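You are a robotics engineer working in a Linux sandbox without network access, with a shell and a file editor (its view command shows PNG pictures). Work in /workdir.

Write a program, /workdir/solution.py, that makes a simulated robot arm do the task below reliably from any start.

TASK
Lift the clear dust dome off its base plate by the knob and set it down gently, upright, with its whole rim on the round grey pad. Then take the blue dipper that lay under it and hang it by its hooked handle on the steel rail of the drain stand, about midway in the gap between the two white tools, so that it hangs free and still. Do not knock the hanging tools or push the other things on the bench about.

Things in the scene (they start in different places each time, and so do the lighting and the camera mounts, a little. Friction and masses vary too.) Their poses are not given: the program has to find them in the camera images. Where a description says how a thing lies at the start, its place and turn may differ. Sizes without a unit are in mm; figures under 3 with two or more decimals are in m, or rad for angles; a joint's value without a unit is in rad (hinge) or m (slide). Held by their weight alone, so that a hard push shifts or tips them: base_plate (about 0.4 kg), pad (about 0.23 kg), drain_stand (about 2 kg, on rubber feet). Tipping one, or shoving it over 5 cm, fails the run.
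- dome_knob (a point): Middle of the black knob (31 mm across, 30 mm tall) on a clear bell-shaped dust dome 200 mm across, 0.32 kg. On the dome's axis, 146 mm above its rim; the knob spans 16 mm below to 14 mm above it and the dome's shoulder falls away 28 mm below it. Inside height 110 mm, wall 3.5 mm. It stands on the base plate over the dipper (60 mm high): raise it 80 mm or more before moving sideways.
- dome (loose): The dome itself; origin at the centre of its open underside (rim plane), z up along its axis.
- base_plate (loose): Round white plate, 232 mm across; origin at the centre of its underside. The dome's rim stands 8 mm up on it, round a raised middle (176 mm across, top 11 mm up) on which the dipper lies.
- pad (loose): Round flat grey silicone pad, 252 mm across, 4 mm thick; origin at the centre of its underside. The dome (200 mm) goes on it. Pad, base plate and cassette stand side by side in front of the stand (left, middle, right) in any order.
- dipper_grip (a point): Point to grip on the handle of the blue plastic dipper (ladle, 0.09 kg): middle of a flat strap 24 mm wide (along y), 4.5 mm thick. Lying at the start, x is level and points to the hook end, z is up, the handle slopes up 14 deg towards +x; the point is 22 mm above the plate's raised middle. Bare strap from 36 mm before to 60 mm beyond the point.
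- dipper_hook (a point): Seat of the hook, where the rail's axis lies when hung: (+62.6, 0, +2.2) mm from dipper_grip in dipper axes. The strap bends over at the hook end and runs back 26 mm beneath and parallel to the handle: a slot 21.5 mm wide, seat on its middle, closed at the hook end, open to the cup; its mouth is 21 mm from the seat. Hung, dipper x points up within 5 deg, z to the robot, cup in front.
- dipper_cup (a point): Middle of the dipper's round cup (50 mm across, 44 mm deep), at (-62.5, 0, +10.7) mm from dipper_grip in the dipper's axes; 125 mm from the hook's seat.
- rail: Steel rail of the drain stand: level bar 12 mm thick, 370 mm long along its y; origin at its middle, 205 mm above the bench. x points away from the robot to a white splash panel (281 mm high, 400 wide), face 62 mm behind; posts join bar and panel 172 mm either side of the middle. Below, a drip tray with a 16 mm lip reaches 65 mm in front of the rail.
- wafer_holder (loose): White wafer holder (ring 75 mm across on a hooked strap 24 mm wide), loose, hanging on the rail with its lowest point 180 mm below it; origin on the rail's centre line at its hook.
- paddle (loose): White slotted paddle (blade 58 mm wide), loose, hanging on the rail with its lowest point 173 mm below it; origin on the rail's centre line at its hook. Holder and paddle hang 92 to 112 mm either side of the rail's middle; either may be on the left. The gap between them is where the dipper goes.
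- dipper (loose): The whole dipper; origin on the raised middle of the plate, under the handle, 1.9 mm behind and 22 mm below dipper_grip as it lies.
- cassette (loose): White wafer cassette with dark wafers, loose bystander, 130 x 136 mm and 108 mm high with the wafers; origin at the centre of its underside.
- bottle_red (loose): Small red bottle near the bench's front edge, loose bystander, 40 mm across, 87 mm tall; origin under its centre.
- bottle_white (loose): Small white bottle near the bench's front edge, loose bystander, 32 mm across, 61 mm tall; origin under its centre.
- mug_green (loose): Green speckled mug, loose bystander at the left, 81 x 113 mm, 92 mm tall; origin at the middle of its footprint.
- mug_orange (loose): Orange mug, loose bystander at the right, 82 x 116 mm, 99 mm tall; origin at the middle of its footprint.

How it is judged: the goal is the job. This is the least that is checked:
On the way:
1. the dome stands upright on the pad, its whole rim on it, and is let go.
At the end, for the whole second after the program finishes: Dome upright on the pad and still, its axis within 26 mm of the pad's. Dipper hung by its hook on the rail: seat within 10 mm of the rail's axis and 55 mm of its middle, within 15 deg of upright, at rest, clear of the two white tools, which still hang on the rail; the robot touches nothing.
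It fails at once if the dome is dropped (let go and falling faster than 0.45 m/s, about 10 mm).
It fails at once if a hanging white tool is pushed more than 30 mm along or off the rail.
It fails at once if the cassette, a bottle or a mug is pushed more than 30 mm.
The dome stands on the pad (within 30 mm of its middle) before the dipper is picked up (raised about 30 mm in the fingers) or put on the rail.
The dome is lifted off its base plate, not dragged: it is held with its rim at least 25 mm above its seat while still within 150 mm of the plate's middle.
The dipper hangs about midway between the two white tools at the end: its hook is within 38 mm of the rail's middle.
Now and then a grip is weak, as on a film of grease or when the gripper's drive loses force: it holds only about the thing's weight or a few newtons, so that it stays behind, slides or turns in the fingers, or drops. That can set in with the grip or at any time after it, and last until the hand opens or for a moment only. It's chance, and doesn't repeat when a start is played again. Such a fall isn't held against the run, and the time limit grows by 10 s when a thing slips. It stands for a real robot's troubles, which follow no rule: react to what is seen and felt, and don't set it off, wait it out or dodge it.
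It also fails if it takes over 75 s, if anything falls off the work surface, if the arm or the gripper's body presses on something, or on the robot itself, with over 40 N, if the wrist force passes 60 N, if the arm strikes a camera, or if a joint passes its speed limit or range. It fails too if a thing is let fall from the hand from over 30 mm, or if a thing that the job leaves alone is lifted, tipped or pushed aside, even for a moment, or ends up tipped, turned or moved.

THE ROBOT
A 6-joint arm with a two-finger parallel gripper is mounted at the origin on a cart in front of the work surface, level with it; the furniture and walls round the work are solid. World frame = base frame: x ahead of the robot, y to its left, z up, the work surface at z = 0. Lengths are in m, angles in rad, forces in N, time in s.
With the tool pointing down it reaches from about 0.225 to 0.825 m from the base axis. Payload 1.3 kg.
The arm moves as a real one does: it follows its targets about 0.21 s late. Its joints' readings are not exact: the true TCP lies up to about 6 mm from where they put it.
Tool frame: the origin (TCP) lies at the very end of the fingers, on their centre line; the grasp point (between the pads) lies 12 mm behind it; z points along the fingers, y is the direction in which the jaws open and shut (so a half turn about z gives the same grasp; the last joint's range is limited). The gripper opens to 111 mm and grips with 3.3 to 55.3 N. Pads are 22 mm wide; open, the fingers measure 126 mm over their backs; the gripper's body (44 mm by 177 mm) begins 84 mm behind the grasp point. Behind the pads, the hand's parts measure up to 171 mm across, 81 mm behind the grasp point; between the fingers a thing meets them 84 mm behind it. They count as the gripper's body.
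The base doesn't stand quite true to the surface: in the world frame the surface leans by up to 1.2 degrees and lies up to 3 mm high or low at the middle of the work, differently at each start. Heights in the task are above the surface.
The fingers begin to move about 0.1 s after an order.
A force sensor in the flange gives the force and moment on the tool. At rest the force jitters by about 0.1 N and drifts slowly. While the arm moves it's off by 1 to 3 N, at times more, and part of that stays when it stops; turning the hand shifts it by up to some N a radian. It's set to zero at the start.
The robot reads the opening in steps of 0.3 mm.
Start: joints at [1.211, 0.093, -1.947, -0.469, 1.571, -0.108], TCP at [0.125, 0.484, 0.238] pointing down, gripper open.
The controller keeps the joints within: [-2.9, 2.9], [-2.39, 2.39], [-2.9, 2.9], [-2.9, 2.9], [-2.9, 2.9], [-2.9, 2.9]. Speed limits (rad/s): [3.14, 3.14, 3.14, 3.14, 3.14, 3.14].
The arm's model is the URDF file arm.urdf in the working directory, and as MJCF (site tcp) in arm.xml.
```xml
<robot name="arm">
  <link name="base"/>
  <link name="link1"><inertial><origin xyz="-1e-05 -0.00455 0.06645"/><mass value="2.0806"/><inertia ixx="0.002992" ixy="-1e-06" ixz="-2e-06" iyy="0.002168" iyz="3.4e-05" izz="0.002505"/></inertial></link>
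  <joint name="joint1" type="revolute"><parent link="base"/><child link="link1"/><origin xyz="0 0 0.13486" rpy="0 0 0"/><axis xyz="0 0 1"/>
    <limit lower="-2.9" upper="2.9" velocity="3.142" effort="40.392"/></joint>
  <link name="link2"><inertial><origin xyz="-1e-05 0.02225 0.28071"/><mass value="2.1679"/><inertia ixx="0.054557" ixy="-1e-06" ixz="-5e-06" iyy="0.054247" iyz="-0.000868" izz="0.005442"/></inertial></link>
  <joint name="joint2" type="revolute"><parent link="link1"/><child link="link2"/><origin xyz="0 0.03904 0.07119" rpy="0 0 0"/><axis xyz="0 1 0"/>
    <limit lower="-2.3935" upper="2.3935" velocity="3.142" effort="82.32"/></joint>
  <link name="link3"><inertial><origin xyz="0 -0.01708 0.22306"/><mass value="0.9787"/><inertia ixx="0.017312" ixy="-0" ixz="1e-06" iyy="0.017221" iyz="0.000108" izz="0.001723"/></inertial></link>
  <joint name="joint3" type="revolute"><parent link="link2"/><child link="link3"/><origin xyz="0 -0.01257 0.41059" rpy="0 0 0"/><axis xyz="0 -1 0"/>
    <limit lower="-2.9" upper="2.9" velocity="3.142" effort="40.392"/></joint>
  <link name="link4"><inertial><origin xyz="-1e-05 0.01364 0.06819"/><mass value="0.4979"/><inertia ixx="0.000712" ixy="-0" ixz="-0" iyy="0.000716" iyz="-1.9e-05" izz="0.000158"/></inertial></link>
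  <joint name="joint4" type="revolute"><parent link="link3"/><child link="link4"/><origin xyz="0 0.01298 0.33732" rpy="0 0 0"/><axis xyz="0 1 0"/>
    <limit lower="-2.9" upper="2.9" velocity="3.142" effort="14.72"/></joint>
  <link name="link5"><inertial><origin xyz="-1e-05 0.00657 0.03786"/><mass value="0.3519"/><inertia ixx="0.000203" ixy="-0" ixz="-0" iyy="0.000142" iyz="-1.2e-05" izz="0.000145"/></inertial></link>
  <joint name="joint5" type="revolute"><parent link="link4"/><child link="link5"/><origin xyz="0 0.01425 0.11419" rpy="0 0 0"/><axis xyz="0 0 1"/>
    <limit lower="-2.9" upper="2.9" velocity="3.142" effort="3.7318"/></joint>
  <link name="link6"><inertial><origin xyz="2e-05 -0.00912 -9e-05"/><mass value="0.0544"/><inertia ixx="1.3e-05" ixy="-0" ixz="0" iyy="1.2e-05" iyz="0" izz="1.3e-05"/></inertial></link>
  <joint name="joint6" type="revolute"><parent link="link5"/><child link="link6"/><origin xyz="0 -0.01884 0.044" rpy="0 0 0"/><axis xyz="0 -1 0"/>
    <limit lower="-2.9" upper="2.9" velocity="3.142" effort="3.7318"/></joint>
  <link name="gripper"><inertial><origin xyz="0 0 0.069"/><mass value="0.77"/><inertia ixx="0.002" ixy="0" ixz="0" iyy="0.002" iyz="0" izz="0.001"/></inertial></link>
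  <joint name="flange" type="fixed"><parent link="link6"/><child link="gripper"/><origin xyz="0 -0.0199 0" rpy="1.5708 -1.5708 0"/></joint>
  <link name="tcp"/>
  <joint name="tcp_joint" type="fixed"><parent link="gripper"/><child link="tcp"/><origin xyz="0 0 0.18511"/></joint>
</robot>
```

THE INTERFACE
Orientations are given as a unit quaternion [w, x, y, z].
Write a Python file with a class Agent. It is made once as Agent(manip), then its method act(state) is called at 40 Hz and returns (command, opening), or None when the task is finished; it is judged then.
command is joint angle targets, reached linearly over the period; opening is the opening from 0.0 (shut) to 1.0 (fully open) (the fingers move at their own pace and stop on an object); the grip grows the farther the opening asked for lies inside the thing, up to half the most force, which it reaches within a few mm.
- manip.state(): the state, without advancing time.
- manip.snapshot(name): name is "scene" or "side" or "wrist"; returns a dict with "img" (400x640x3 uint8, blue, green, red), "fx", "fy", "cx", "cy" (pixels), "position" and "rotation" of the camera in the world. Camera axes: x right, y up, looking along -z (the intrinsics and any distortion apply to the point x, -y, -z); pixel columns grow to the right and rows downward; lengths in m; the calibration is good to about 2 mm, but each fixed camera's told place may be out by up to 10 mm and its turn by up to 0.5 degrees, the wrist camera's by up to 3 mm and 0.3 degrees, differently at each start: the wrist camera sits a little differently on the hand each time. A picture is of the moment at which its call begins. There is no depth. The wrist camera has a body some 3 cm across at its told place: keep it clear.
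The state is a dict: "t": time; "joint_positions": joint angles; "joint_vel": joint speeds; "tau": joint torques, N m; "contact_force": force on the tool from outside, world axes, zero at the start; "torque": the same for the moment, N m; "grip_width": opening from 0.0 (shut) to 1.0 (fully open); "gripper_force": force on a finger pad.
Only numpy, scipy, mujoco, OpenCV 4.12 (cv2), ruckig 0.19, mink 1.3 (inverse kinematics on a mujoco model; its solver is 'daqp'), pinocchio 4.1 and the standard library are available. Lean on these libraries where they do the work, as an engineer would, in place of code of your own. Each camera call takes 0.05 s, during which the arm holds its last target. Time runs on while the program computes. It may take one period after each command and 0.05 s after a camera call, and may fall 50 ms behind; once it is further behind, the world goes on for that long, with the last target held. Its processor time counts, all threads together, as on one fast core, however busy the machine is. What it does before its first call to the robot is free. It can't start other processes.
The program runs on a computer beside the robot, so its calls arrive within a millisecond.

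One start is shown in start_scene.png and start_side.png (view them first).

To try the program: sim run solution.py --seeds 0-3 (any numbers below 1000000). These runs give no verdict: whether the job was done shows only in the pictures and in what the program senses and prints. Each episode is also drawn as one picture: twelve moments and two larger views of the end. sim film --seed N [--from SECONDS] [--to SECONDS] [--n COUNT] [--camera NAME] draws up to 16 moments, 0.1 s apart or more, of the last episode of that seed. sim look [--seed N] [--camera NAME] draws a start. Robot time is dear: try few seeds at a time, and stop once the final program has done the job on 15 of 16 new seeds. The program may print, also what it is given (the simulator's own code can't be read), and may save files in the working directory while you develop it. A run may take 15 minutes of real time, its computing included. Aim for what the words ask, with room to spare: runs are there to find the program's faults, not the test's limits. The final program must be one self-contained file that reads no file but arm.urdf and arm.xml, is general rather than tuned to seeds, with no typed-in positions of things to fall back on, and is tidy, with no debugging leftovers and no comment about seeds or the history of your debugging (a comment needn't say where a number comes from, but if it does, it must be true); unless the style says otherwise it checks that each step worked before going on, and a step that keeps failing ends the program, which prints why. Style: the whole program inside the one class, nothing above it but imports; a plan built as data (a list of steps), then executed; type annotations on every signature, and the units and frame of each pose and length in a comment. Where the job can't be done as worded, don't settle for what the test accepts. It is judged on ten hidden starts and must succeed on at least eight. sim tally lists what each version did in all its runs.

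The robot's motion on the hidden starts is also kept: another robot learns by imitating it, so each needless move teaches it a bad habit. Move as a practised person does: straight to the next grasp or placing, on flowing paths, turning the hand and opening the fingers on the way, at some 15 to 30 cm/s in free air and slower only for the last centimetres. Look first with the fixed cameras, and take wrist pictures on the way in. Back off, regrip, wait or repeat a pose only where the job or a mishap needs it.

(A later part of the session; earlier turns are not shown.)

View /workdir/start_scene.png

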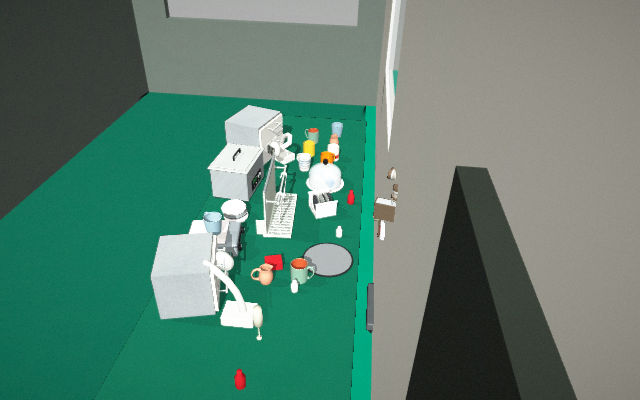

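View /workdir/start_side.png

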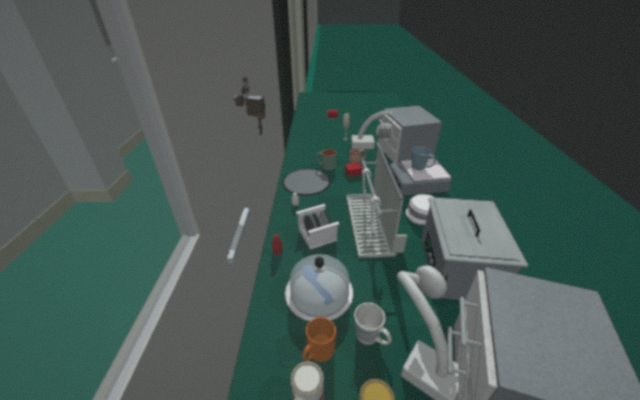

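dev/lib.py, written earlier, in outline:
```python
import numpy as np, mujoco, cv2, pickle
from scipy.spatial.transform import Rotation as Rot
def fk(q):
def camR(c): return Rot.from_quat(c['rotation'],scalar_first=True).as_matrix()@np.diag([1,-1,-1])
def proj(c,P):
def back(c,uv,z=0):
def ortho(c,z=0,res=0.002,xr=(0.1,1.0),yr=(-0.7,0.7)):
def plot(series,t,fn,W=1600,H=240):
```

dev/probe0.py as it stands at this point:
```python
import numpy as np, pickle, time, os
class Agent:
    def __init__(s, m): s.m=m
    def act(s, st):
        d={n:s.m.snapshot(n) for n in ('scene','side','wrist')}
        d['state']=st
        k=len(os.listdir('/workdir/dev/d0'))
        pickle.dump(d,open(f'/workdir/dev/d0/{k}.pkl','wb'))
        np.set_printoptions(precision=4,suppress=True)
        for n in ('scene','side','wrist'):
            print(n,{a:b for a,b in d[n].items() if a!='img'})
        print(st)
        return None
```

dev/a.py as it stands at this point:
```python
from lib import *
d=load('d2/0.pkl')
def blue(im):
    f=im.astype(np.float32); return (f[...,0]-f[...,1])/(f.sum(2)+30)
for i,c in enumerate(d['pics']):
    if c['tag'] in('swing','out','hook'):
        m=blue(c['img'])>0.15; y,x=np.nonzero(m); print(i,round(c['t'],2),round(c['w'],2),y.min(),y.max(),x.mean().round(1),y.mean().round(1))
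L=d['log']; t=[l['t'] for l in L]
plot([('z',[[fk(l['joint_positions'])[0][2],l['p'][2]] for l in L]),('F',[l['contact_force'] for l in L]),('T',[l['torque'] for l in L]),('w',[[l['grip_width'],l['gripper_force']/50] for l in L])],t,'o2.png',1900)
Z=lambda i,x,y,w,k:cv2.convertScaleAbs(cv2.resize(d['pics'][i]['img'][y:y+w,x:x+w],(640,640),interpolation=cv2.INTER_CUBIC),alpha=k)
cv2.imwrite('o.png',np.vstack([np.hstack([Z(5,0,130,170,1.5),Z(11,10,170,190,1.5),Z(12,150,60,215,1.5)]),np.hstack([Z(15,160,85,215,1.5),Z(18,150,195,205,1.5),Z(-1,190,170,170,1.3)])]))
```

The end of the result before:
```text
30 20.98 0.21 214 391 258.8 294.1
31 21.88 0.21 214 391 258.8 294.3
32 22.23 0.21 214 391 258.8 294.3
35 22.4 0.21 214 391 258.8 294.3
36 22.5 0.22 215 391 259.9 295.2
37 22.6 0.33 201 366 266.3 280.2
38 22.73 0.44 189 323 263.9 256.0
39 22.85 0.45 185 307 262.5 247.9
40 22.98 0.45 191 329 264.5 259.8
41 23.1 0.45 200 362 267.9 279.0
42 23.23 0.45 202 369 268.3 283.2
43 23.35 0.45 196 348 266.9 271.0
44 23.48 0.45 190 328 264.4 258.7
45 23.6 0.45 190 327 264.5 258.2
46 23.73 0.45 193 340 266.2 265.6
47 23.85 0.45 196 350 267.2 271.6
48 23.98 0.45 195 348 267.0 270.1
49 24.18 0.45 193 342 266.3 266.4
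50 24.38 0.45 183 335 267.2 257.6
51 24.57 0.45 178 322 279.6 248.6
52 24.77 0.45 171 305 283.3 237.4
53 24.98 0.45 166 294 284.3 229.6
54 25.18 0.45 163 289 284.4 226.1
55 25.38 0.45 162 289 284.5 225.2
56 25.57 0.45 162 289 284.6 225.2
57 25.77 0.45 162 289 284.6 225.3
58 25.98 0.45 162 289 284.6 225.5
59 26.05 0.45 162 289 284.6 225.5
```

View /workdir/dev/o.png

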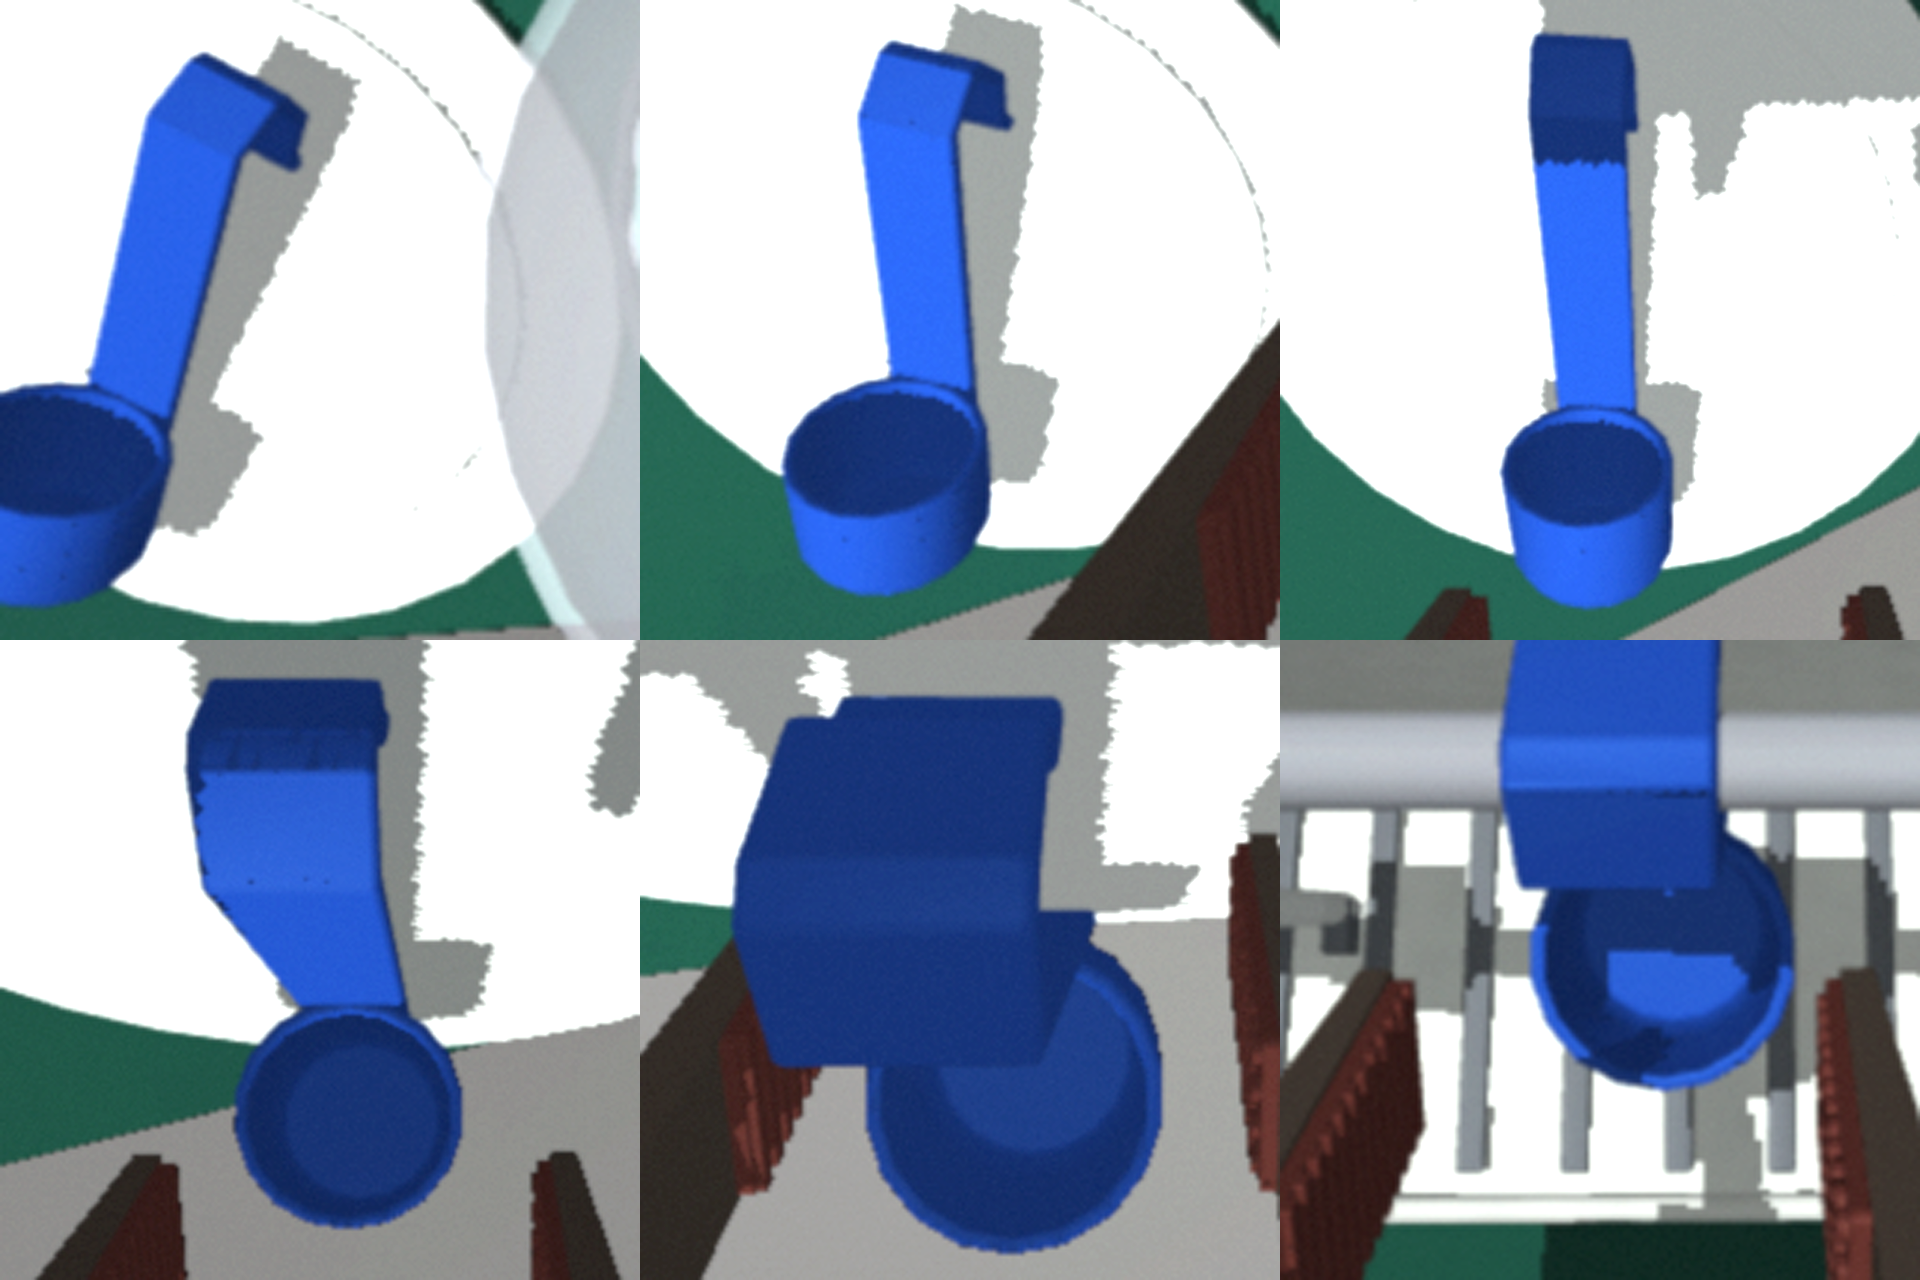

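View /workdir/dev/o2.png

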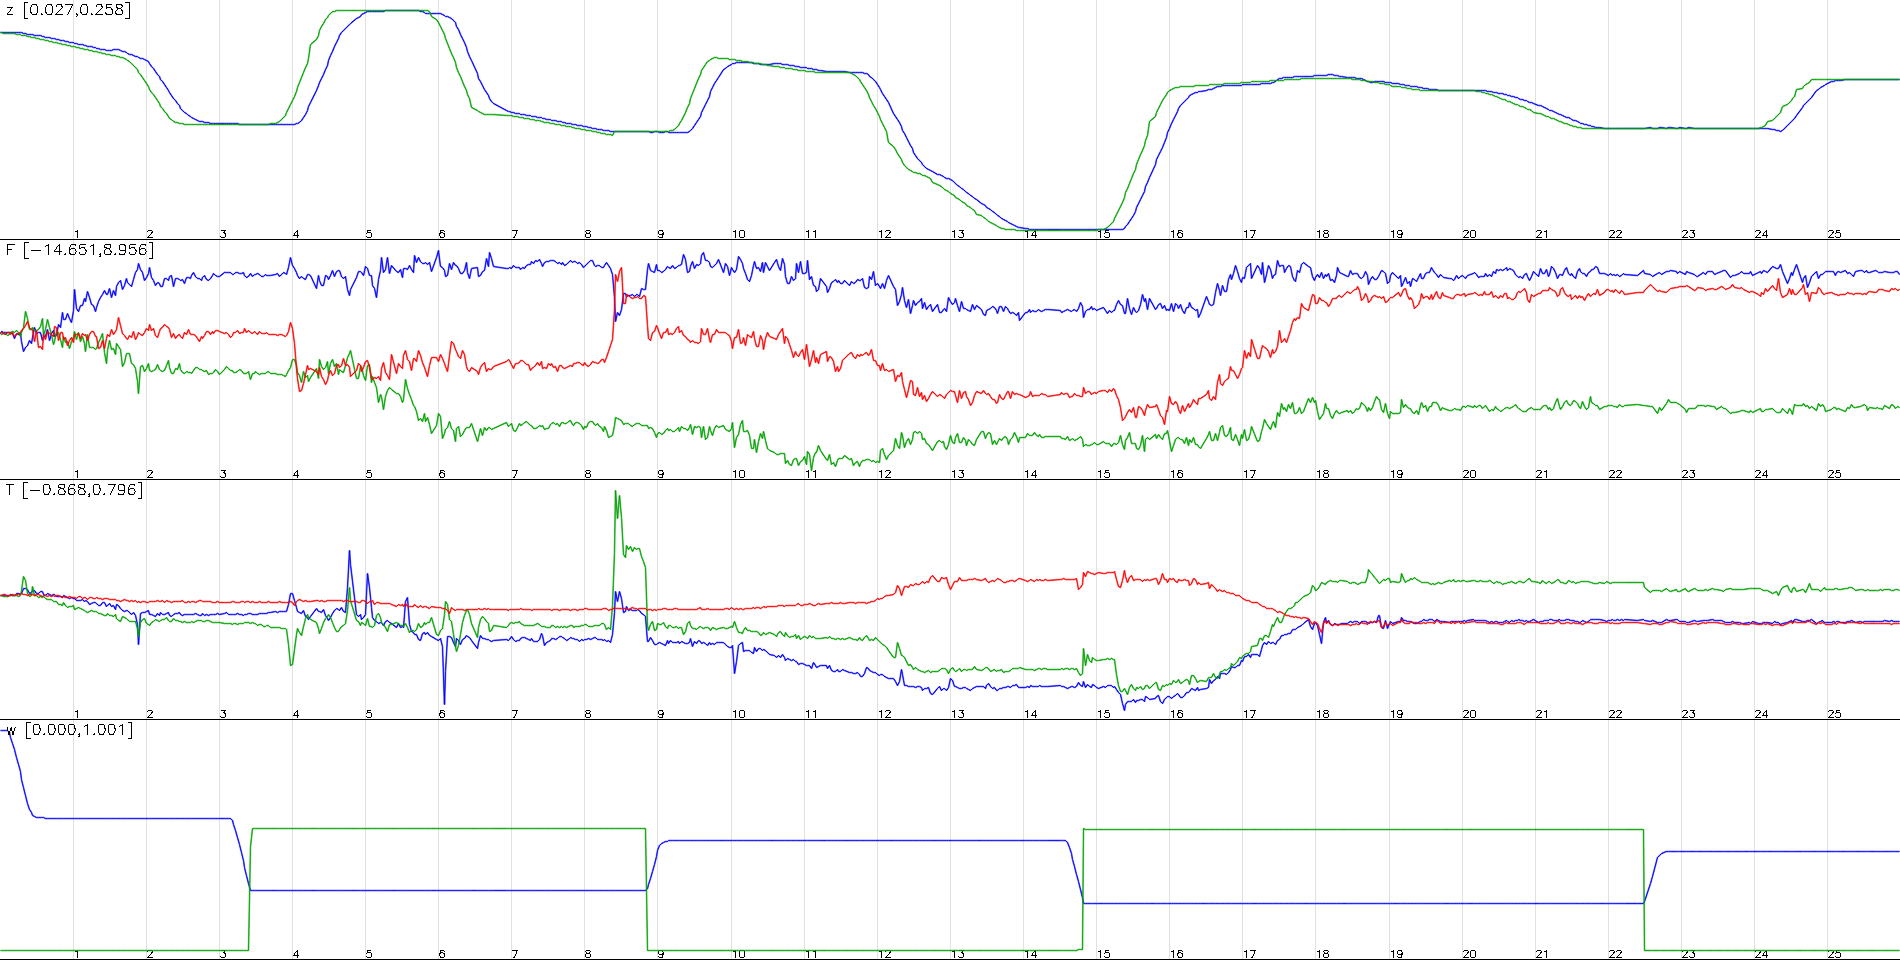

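```bash
cd /workdir/dev; cat > fitm.py <<'E'
from lib import *
from scipy.optimize import least_squares
d=load('d2/0.pkl')
def outline(c,step=2):
    f=c['img'].astype(np.float32); b=cv2.GaussianBlur(f[...,0]-f[...,1],(0,0),0.8); s=f.sum(2)
    core=((b>22)&(b>0.12*s)).astype(np.uint8)
    g=b-0.5*cv2.dilate(b,np.ones((5,5)))
    m=(((g>0)&(b>12))|(cv2.erode(core,np.ones((5,5)))>0)).astype(np.uint8)&cv2.dilate(core,np.ones((5,5)))
    cs,_=cv2.findContours(m,cv2.RETR_EXTERNAL,cv2.CHAIN_APPROX_NONE); p=max(cs,key=len)[::step,0]
    p=p[(p[:,0]>3)&(p[:,0]<636)&(p[:,1]>3)&(p[:,1]<396)]
    x,y=p.T; G=np.c_[b[y,x+1]-b[y,x-1],b[y+1,x]-b[y-1,x]]/2; n=np.linalg.norm(G,axis=1)+1e-6
    q=p-G/n[:,None]*np.clip(g[y,x]/n,-1.5,1.5)[:,None]
    o=np.clip(np.round(p-3*G/n[:,None]).astype(int),0,[639,399]); out=f[o[:,1],o[:,0]]
    return q[~((out[:,2]>out[:,1]+2)&(out[:,1]<60))]
def parts(m):
    V=m[:14].reshape(7,2); th,w=m[14],m[15]; P=[]
    a=np.linspace(0,2*np.pi,8,endpoint=False)+np.pi/8; ring=th/2*np.c_[np.cos(a),np.sin(a)]/np.cos(np.pi/8)
    for A,B in zip(V[:-1],V[1:]):
        q=np.vstack([A+ring,B+ring]); P.append(np.vstack([np.c_[q[:,0],np.full(16,s*w/2),q[:,1]] for s in(-1,1)]))
    a=np.linspace(0,2*np.pi,20,endpoint=False); e=m[16]; u=np.array([np.cos(e),0,np.sin(e)]); n=np.array([-np.sin(e),0,np.cos(e)])
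    circ=np.outer(np.cos(a),n)+np.outer(np.sin(a),[0,1,0]); C=np.array([-62.5,0,10.7])
    P.append(np.vstack([C+u*m[17]+m[18]*circ,C-u*m[17]+m[19]*circ]))
    return [p/1000 for p in P]
def dist(uvs,pts):
    best=np.full(len(pts),1e9)
    for uv in uvs:
        h=uv[cv2.convexHull(uv.astype(np.float32),returnPoints=False)[:,0]]; e=np.roll(h,-1,0)-h; n=np.c_[e[:,1],-e[:,0]]/np.linalg.norm(e,axis=1)[:,None]
        best=np.minimum(best,(pts@n.T-(h*n).sum(1)).max(1))
    return best
if __name__=='__main__':
  views=[5,11,12,13,14,15,16,17,18]; O=[outline(d['pics'][i]) for i in views]
  m0=np.array([-70,-17.5, -38,-9.5, 52,13, 73,7, 74,0, 62,-13, 50,-17, 4.5,24,0.24,22,25,22.])
  def cam(x,k):
    c=dict(d['pics'][views[k]]); R=camR(c); c['position']=c['position']+R@x[24:27]/1000+x[27+3*k:30+3*k]/1000; return c
  def uv(x,k):
    R=Rot.from_euler('z',x[23]).as_matrix(); c=cam(x,k); return [proj(c,p@R.T+x[20:23]/1000) for p in parts(x[:20])]
  def res(x):
    V=x[:14].reshape(7,2)
    return np.concatenate([dist(uv(x,k),O[k]) for k in range(len(views))]+[(x[:14]-m0[:14])/5,[(x[14]-4.5)*10,(x[15]-24)*100,(x[17]-22)*1],x[24:27]/1,x[27:]/0.3])
  x=np.r_[m0,377,217.5,31,np.radians(-35),np.zeros(3+3*len(views))]
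  for fs in (5,1,0.5): r=least_squares(res,x,loss='soft_l1',f_scale=fs,diff_step=None,max_nfev=30,x_scale='jac'); x=r.x
  print(x[:14].reshape(7,2),x[14:20],x[20:24],x[24:27],x[27:].reshape(-1,3),np.median(abs(r.fun)),r.fun.std(),sep='\n'); np.save('m.npy',x)
  ims=[]
  for k,i in enumerate(views):
    U=uv(x,k); lo=np.vstack(U).min(0)-8; s=620/((np.vstack(U).max(0)-lo).max()+8)
    im=cv2.warpAffine(d['pics'][i]['img'],np.array([[s,0,-lo[0]*s],[0,s,-lo[1]*s]]),(620,620),flags=cv2.INTER_CUBIC)
    for u in U: cv2.polylines(im,[cv2.convexHull(((u-lo)*s).astype(np.int32))],True,(0,255,255),1)
    for p in O[k]: cv2.circle(im,tuple(((p-lo)*s).astype(int)),1,(0,0,255),-1)
    ims.append(im)
  cv2.imwrite('o.png',np.vstack([np.hstack(ims[i:i+3]) for i in (0,3,6)]))
E
python3 fitm.py
```

View /workdir/dev/o.png

```text
[[-70.0303 -19.4657]
 [-46.0101 -10.4063]
 [ 58.2532  14.2908]
 [ 73.3674   2.7763]
 [ 63.9165 -13.9034]
 [ 55.1544 -12.7432]
 [ 43.455  -23.3286]]
[ 1.4413 23.6878  0.2557 18.2549 24.9592 24.3109]
[384.358  216.5025  38.3469  -0.6364]
[ 1.2105 -3.0116  0.7723]
[[ 0.0307 -1.6644 -0.0511]
 [-0.0821 -0.7809 -0.2331]
 [ 0.0745  0.0483  0.6247]
 [ 0.1881  0.0143  0.9185]
 [-0.1014  0.1963  0.6257]
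 [ 0.4161 -0.3247  0.1194]
 [ 0.0473  0.004  -0.1087]
 [-0.2167  0.2464 -0.3019]
 [-0.2018  0.2083 -0.3375]]
0.1980834513500791
1.0477329057208804
```

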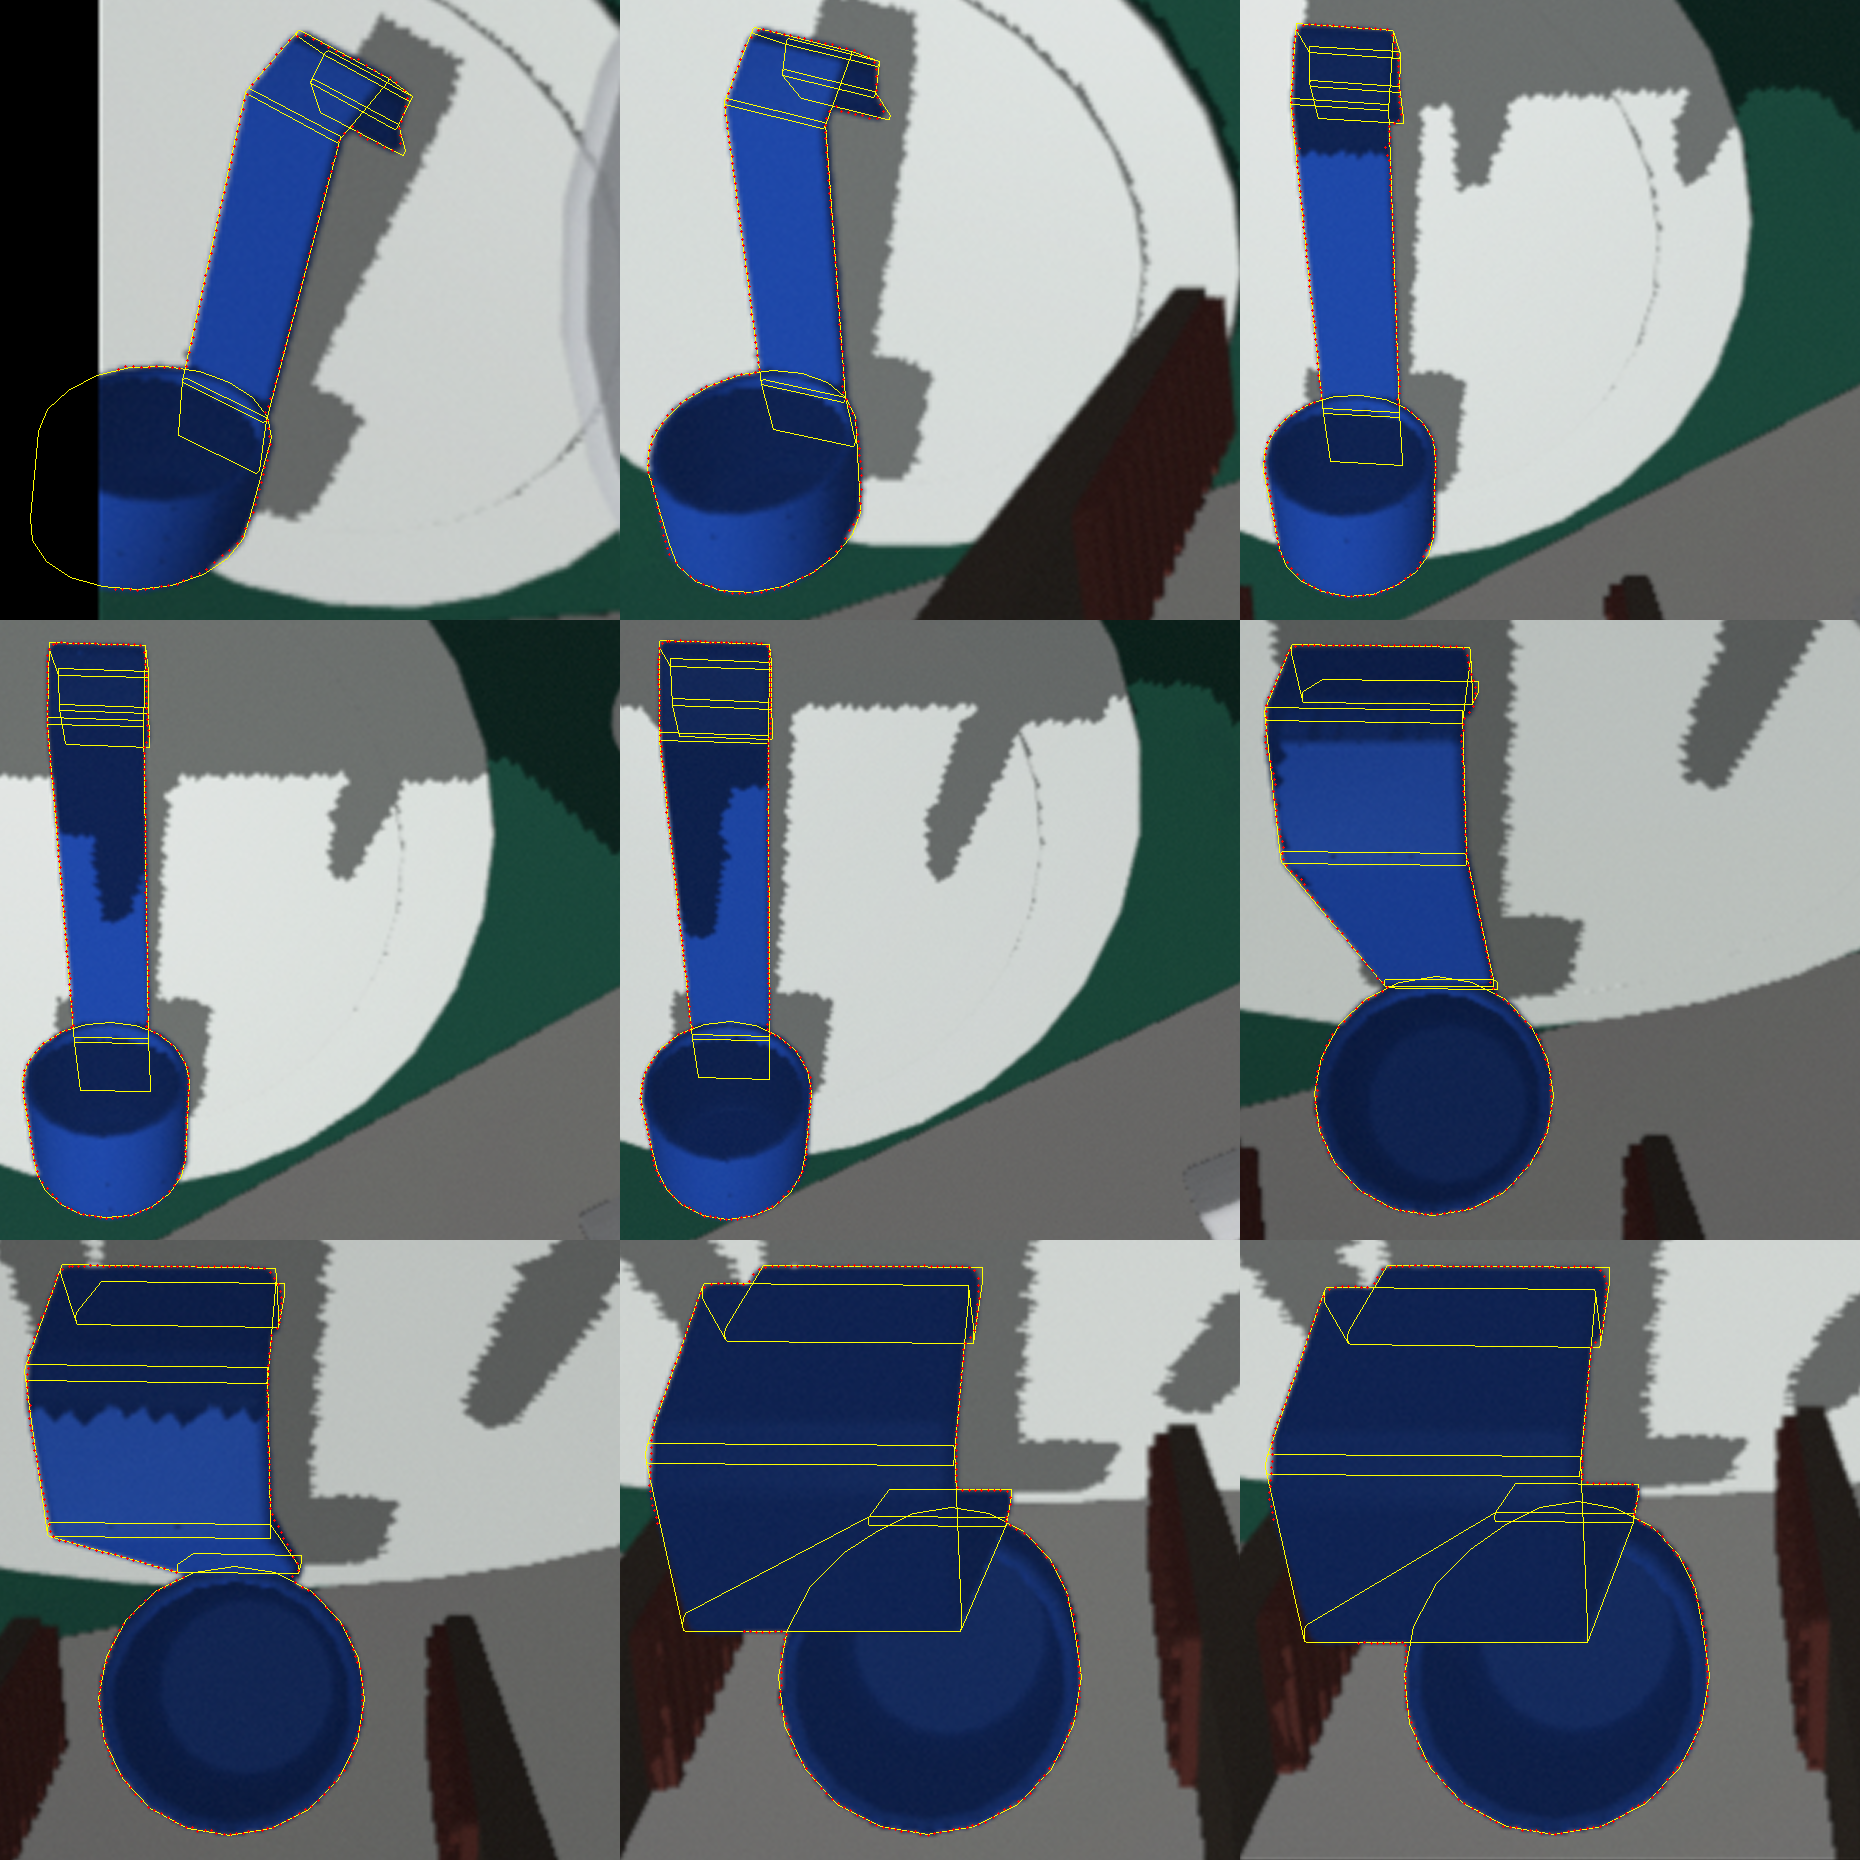

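```bash
cd /workdir; sed -i '/set_printoptions/,/print(st)/d' dev/probe0.py; sim run dev/probe0.py --seeds 2-17 | tail -2; ls dev/d0 | wc -l
cd dev; cat > fit2.py <<'E'
from fitm import *
def parts(m):
    V=m[:14].reshape(7,2); b=m[14]; P=[]
    for A,B in zip(V[:-1],V[1:]):
        t=(B-A)/np.linalg.norm(B-A); n=np.array([-t[1],t[0]])
        P.append(np.array([[*(E+s*h*n),sy*w] for E in(A,B) for s in(-1,1) for sy in(-1,1) for h,w in((2.25,m[15]-b),(2.25-b,m[15]))])[:,[0,2,1]])
    a=np.linspace(0,2*np.pi,20,endpoint=False); circ=np.c_[0*a,np.sin(a),np.cos(a)]
    P.append(np.vstack([np.array([u,0,m[16]])+r*circ for u,r in((m[17],25),(m[18],m[19]),(m[20],m[21]))]))
    R=Rot.from_euler('y',-14,degrees=True).as_matrix()
    return [p@R.T/1000 for p in P]
views=[5,11,12,13,14,15,16,17,18,52,53,54,59]; O=[outline(d['pics'][i]) for i in views]
m0=np.array([-72,0, 60,0, 71,-10, 71,-16, 60,-26, 50,-26, 39,-31, 1,12,25.5,-38,-72,25,-80,20.]); N=len(m0)
def uv(x,k):
    c=dict(d['pics'][views[k]]); c['position']=c['position']+camR(c)@x[N+12:N+15]/1000+x[N+15+3*k:N+18+3*k]/1000
    o=N+6*(k>=9); R=Rot.from_euler('ZYX',x[o+3:o+6]).as_matrix(); return [proj(c,p@R.T+x[o:o+3]/1000) for p in parts(x[:N])]
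def res(x):
    return np.concatenate([dist(uv(x,k),O[k]) for k in range(len(views))]+[(x[:N]-m0)/3,[x[1]*30,x[3]*30,(x[2]-60)*30,x[N+4]/0.02,x[N+5]/0.02],x[N+12:N+15]/0.7,x[N+15:]/0.3])
x=np.r_[m0,384,216.5,38,-0.636,0,0, 652,-41,143,0.03,-1.63,0, np.zeros(3+3*len(views))]
for fs in (5,1,0.5): r=least_squares(res,x,loss='soft_l1',f_scale=fs,max_nfev=30,x_scale='jac'); x=r.x
print(x[:14].reshape(7,2),x[14:N],x[N:N+12].reshape(2,6),x[N+12:N+15],x[N+15:].reshape(-1,3),np.median(abs(r.fun)),r.fun.std(),sep='\n')
print('seat',x[N+6:N+9]+Rot.from_euler('ZYX',x[N+9:N+12]).apply([62.6,0,2.2]))
ims=[]
for k in (0,1,2,4,5,6,8,9,12):
    i=views[k];U=uv(x,k); lo=np.vstack(U).min(0)-8; s=620/((np.vstack(U).max(0)-lo).max()+8)
    im=cv2.warpAffine(d['pics'][i]['img'],np.array([[s,0,-lo[0]*s],[0,s,-lo[1]*s]]),(620,620),flags=cv2.INTER_CUBIC)
    for u in U: cv2.polylines(im,[cv2.convexHull(((u-lo)*s).astype(np.int32))],True,(0,255,255),1)
    ims.append(im)
cv2.imwrite('o.png',np.vstack([np.hstack(ims[i:i+3]) for i in (0,3,6)]))
E
python3 fit2.py
```

View /workdir/dev/o.png

```text
  peaks (forces smoothed over 0.04 s; joint_speed as a share of its limit): {'wrist_N': 0.05, 'joint_speed': 0.0}
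16 run
18
[[-75.4201   0.0017]
 [ 59.9997  -0.002 ]
 [ 71.8086 -11.4086]
 [ 70.9529 -15.3629]
 [ 60.8982 -26.048 ]
 [ 47.4187 -25.7534]
 [ 41.4447 -30.326 ]]
[  1.2207  11.8161  25.6716 -38.6025 -71.8555  24.6235 -78.2849  22.3004]
[[384.2776 217.2515  36.7163  -0.636    0.0106   0.0059]
 [658.044  -42.9399 144.3308   1.113   -1.5872  -1.0755]]
[ 0.7384 -3.9267  0.7267]
[[ 0.05   -2.9042 -0.0558]
 [ 0.026  -1.7987 -0.1386]
 [-0.018  -0.0378  0.5167]
 [ 0.0267  0.091   0.768 ]
 [-0.0048  0.121   0.2824]
 [ 0.4073 -0.3824 -0.0477]
 [ 0.0271  0.0122 -0.0774]
 [-0.2691  0.3765 -0.05  ]
 [-0.2938  0.3848 -0.0712]
 [-0.0685  0.0647 -0.07  ]
 [-0.0346 -0.0035 -0.0675]
 [ 0.0471 -0.0231  0.047 ]
 [ 0.0559 -0.0336  0.0959]]
0.15967376160347158
0.4109005644145003
seat [655.3916 -43.9436 206.9052]
```

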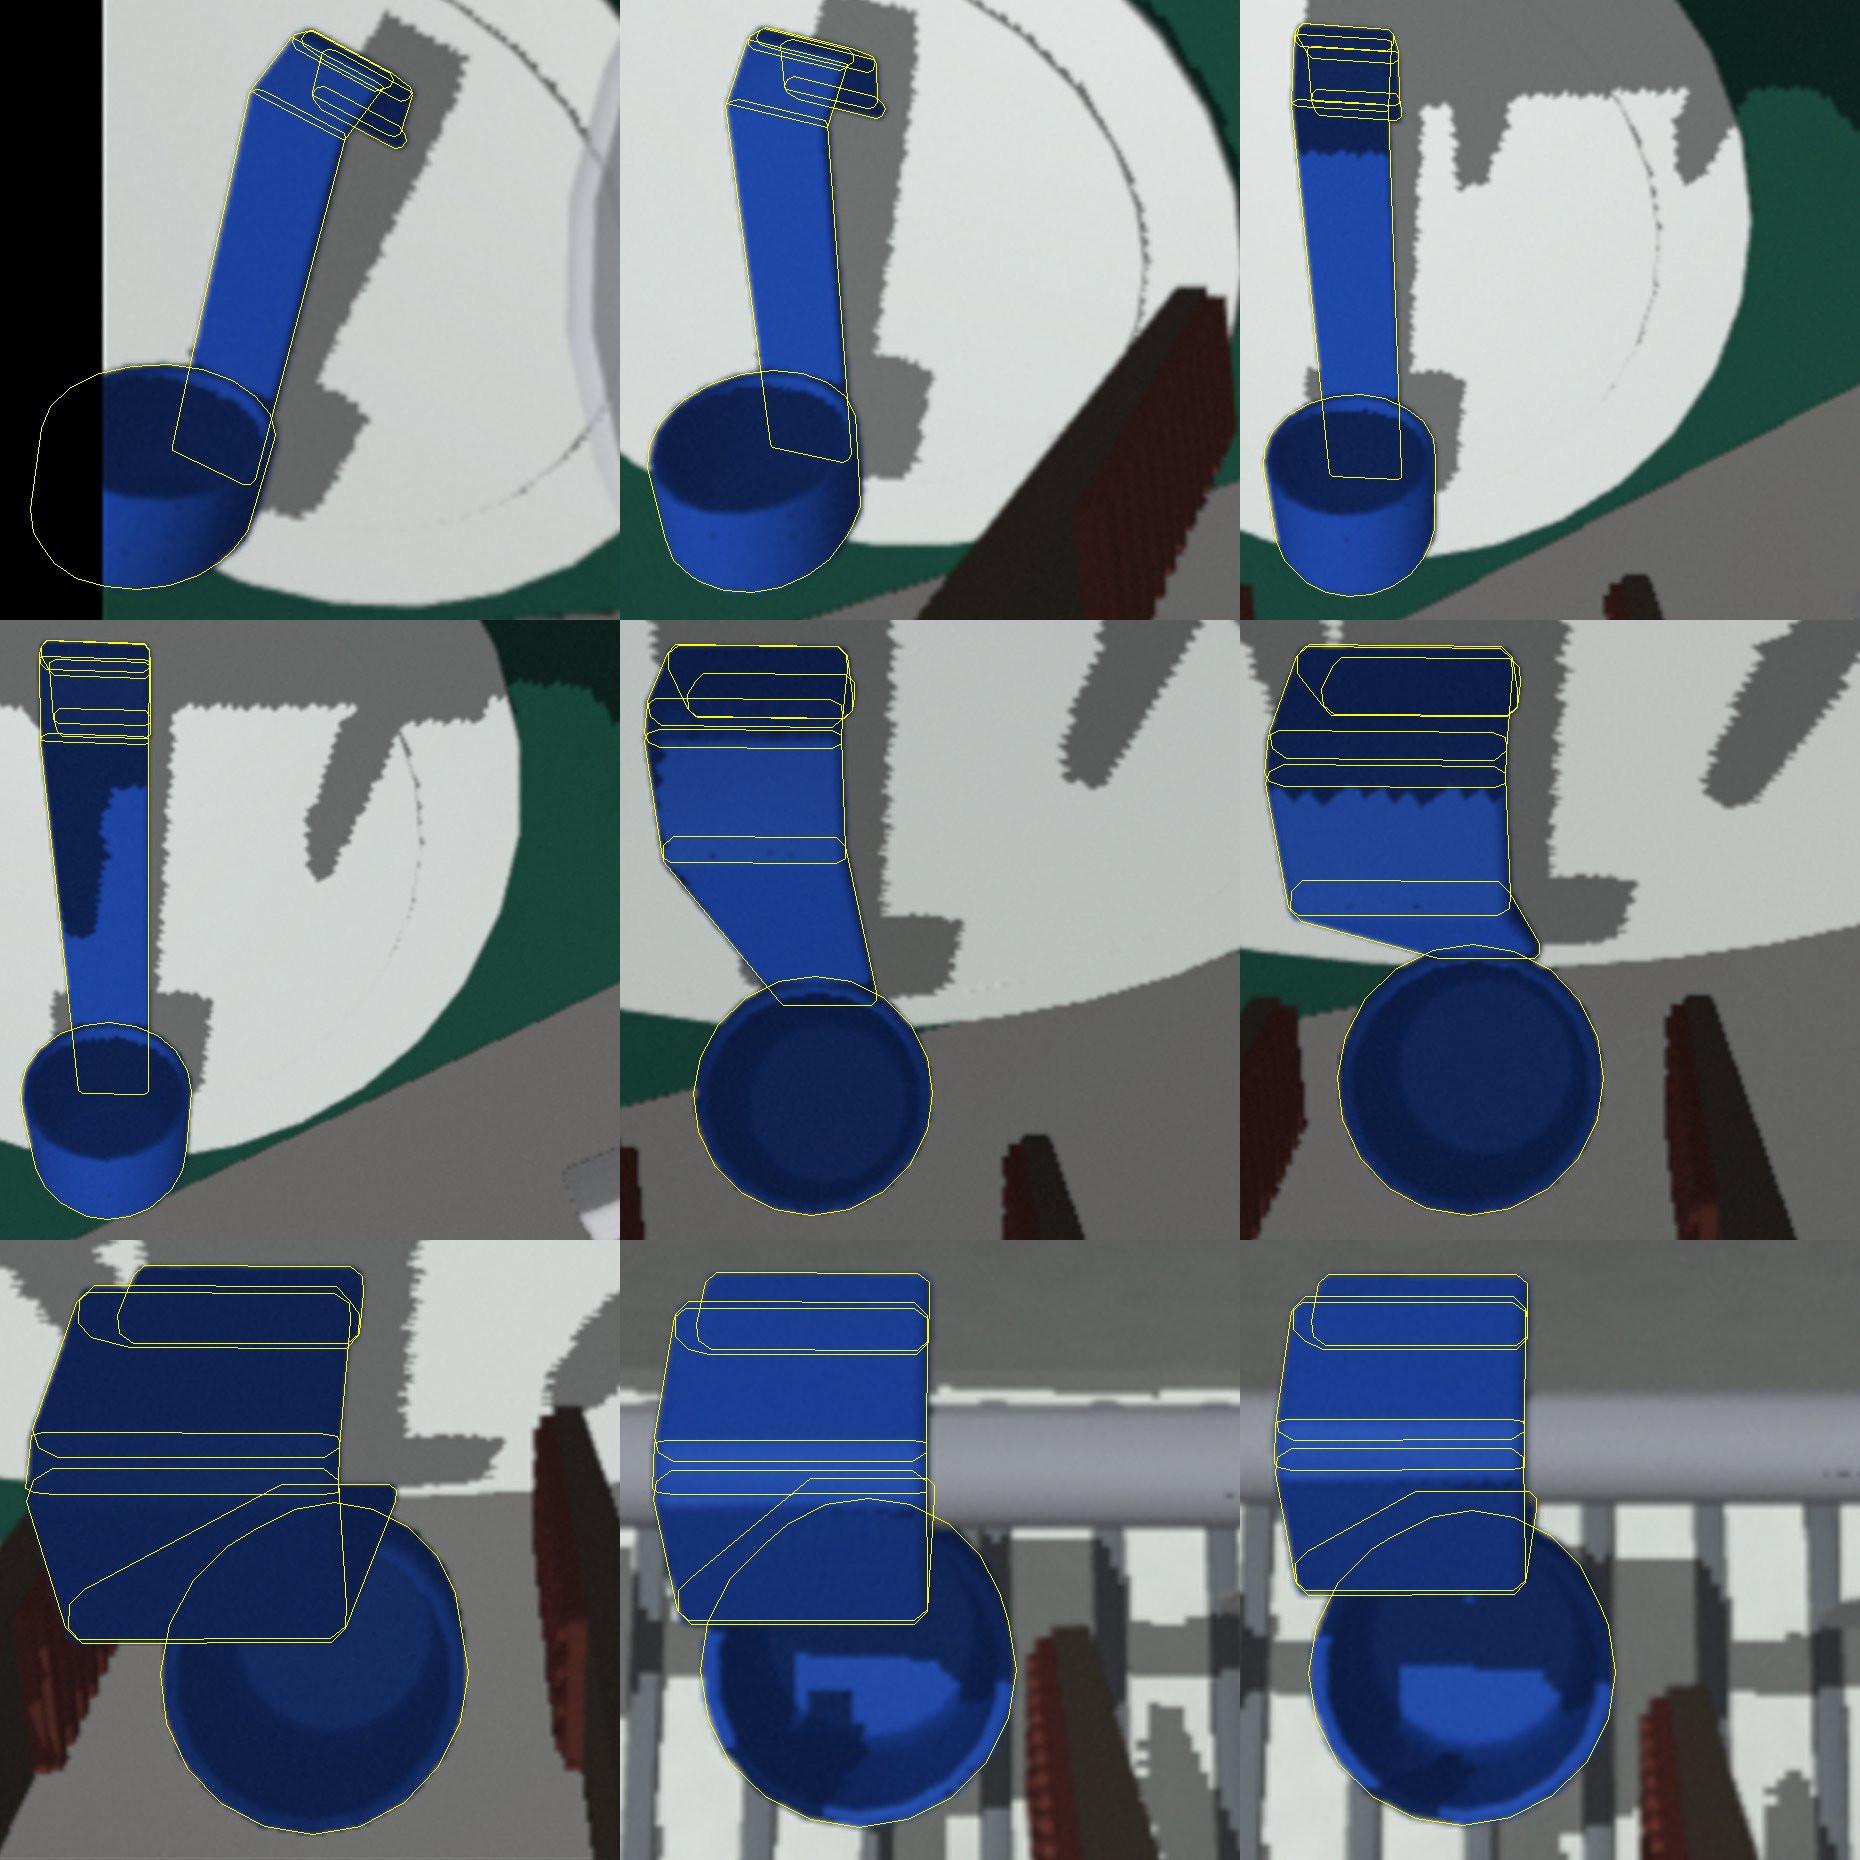

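```bash
cd /workdir/dev; cat > a.py <<'E'
from fitm import *
d1=load('d1/0.pkl')
a=ortho(d1['pics'][11],0.018,0.0005,(0.55,0.75),(-0.29,0.21)); b=ortho(d['pics'][25],0.018,0.0005,(0.55,0.75),(-0.29,0.21))
# knob
def kout(c):
    v=cv2.GaussianBlur(c['img'].max(2),(0,0),0.7); m=(v<45).astype(np.uint8); m=cv2.morphologyEx(m,cv2.MORPH_OPEN,np.ones((5,5)))
    u=proj(c,[0.38,0.215,0.158]); cs,_=cv2.findContours(m,cv2.RETR_EXTERNAL,cv2.CHAIN_APPROX_NONE)
    return [k for k in cs if cv2.pointPolygonTest(k,tuple(u),False)>0][0][:,0].astype(float)
V=[d1['pics'][i] for i in range(2,9)]+[d['pics'][0]]; O=[kout(c) for c in V]
an=np.linspace(0,2*np.pi,16,endpoint=False)
def K(x): return np.vstack([np.c_[r*np.cos(an),r*np.sin(an),0*an+z] for r,z in((x[3],-x[9]),(x[4],x[5]),(x[4],x[6]),(x[7],x[8]))])/1000+x[:3]/1000
x0=np.array([380,215,160,11,15.5,-11,9,10,14,16.])
r=least_squares(lambda x:np.concatenate([dist([proj(c,K(x))],o)+0.5 for c,o in zip(V,O)]+[[(x[8]-14)*10]]),x0,loss='soft_l1'); print(r.x,r.fun.std())
x=r.x
for c,o in zip(V,O):
    q=least_squares(lambda p:dist([proj(c,K(np.r_[p,x[3:]]))],o)+0.5,x[:3],loss='soft_l1'); print(q.x,q.fun.std())
c=d['pics'][26]; print(c['img'][85:135:2,250:400].mean(1).round())
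s=d['pics'][20]; u=proj(s,[0.407,-0.096,0.08]).astype(int)
im=cv2.convertScaleAbs(cv2.resize(s['img'][u[1]-40:u[1]+40,u[0]-40:u[0]+40],(800,800),interpolation=cv2.INTER_CUBIC),alpha=2)
for rr,z in ((0.1,0.004),(0.1,0.05),(0.092,0.08),(0.065,0.108),(0.02,0.122)):
    cv2.polylines(im,[((proj(s,np.c_[0.407+rr*np.cos(an),-0.096+rr*np.sin(an),0*an+z])-u+40.5)*10).astype(np.int32)],True,(0,255,255))
cv2.imwrite('o.png',np.hstack([np.vstack([a[:400],b[:400]]),im]))
E
python3 a.py
```

View /workdir/dev/o.png

```text
[383.4676 215.2848 160.6306  10.4844  14.7848  -9.7995   9.4454  10.      14.      15.6414] 1.0144316853079611
[383.6511 214.6289 159.4716] 0.3622254334936515
[381.8982 214.4118 156.1564] 0.33702320124614693
[382.6339 214.7361 158.3067] 0.4058221314231946
[383.956  215.2757 161.1152] 0.5028836448107908
[382.4874 215.2931 158.7535] 0.40158966083442477
[381.4358 215.9498 156.9468] 0.48387969667791686
[380.759  218.2946 158.4727] 0.436172302059967
[384.866  215.4744 162.164 ] 0.42029112971105204
[[ 92.  95.  92.]
 [ 92.  95.  92.]
 [ 92.  95.  92.]
 [ 93.  95.  92.]
 [ 92.  95.  92.]
 [ 93.  96.  93.]
 [113. 111. 108.]
 [149. 144. 139.]
 [155. 149. 144.]
 [159. 153. 149.]
 [162. 156. 151.]
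 [161. 155. 151.]
 [159. 152. 148.]
 [153. 147. 142.]
 [136. 130. 126.]
 [132. 127. 123.]
 [120. 115. 111.]
 [ 97.  94.  90.]
 [ 79.  76.  73.]
 [ 87.  88.  85.]
 [ 97. 100.  97.]
 [ 97. 100.  97.]
 [ 97. 101.  97.]
 [ 97. 101.  97.]
 [ 97. 100.  97.]]
```

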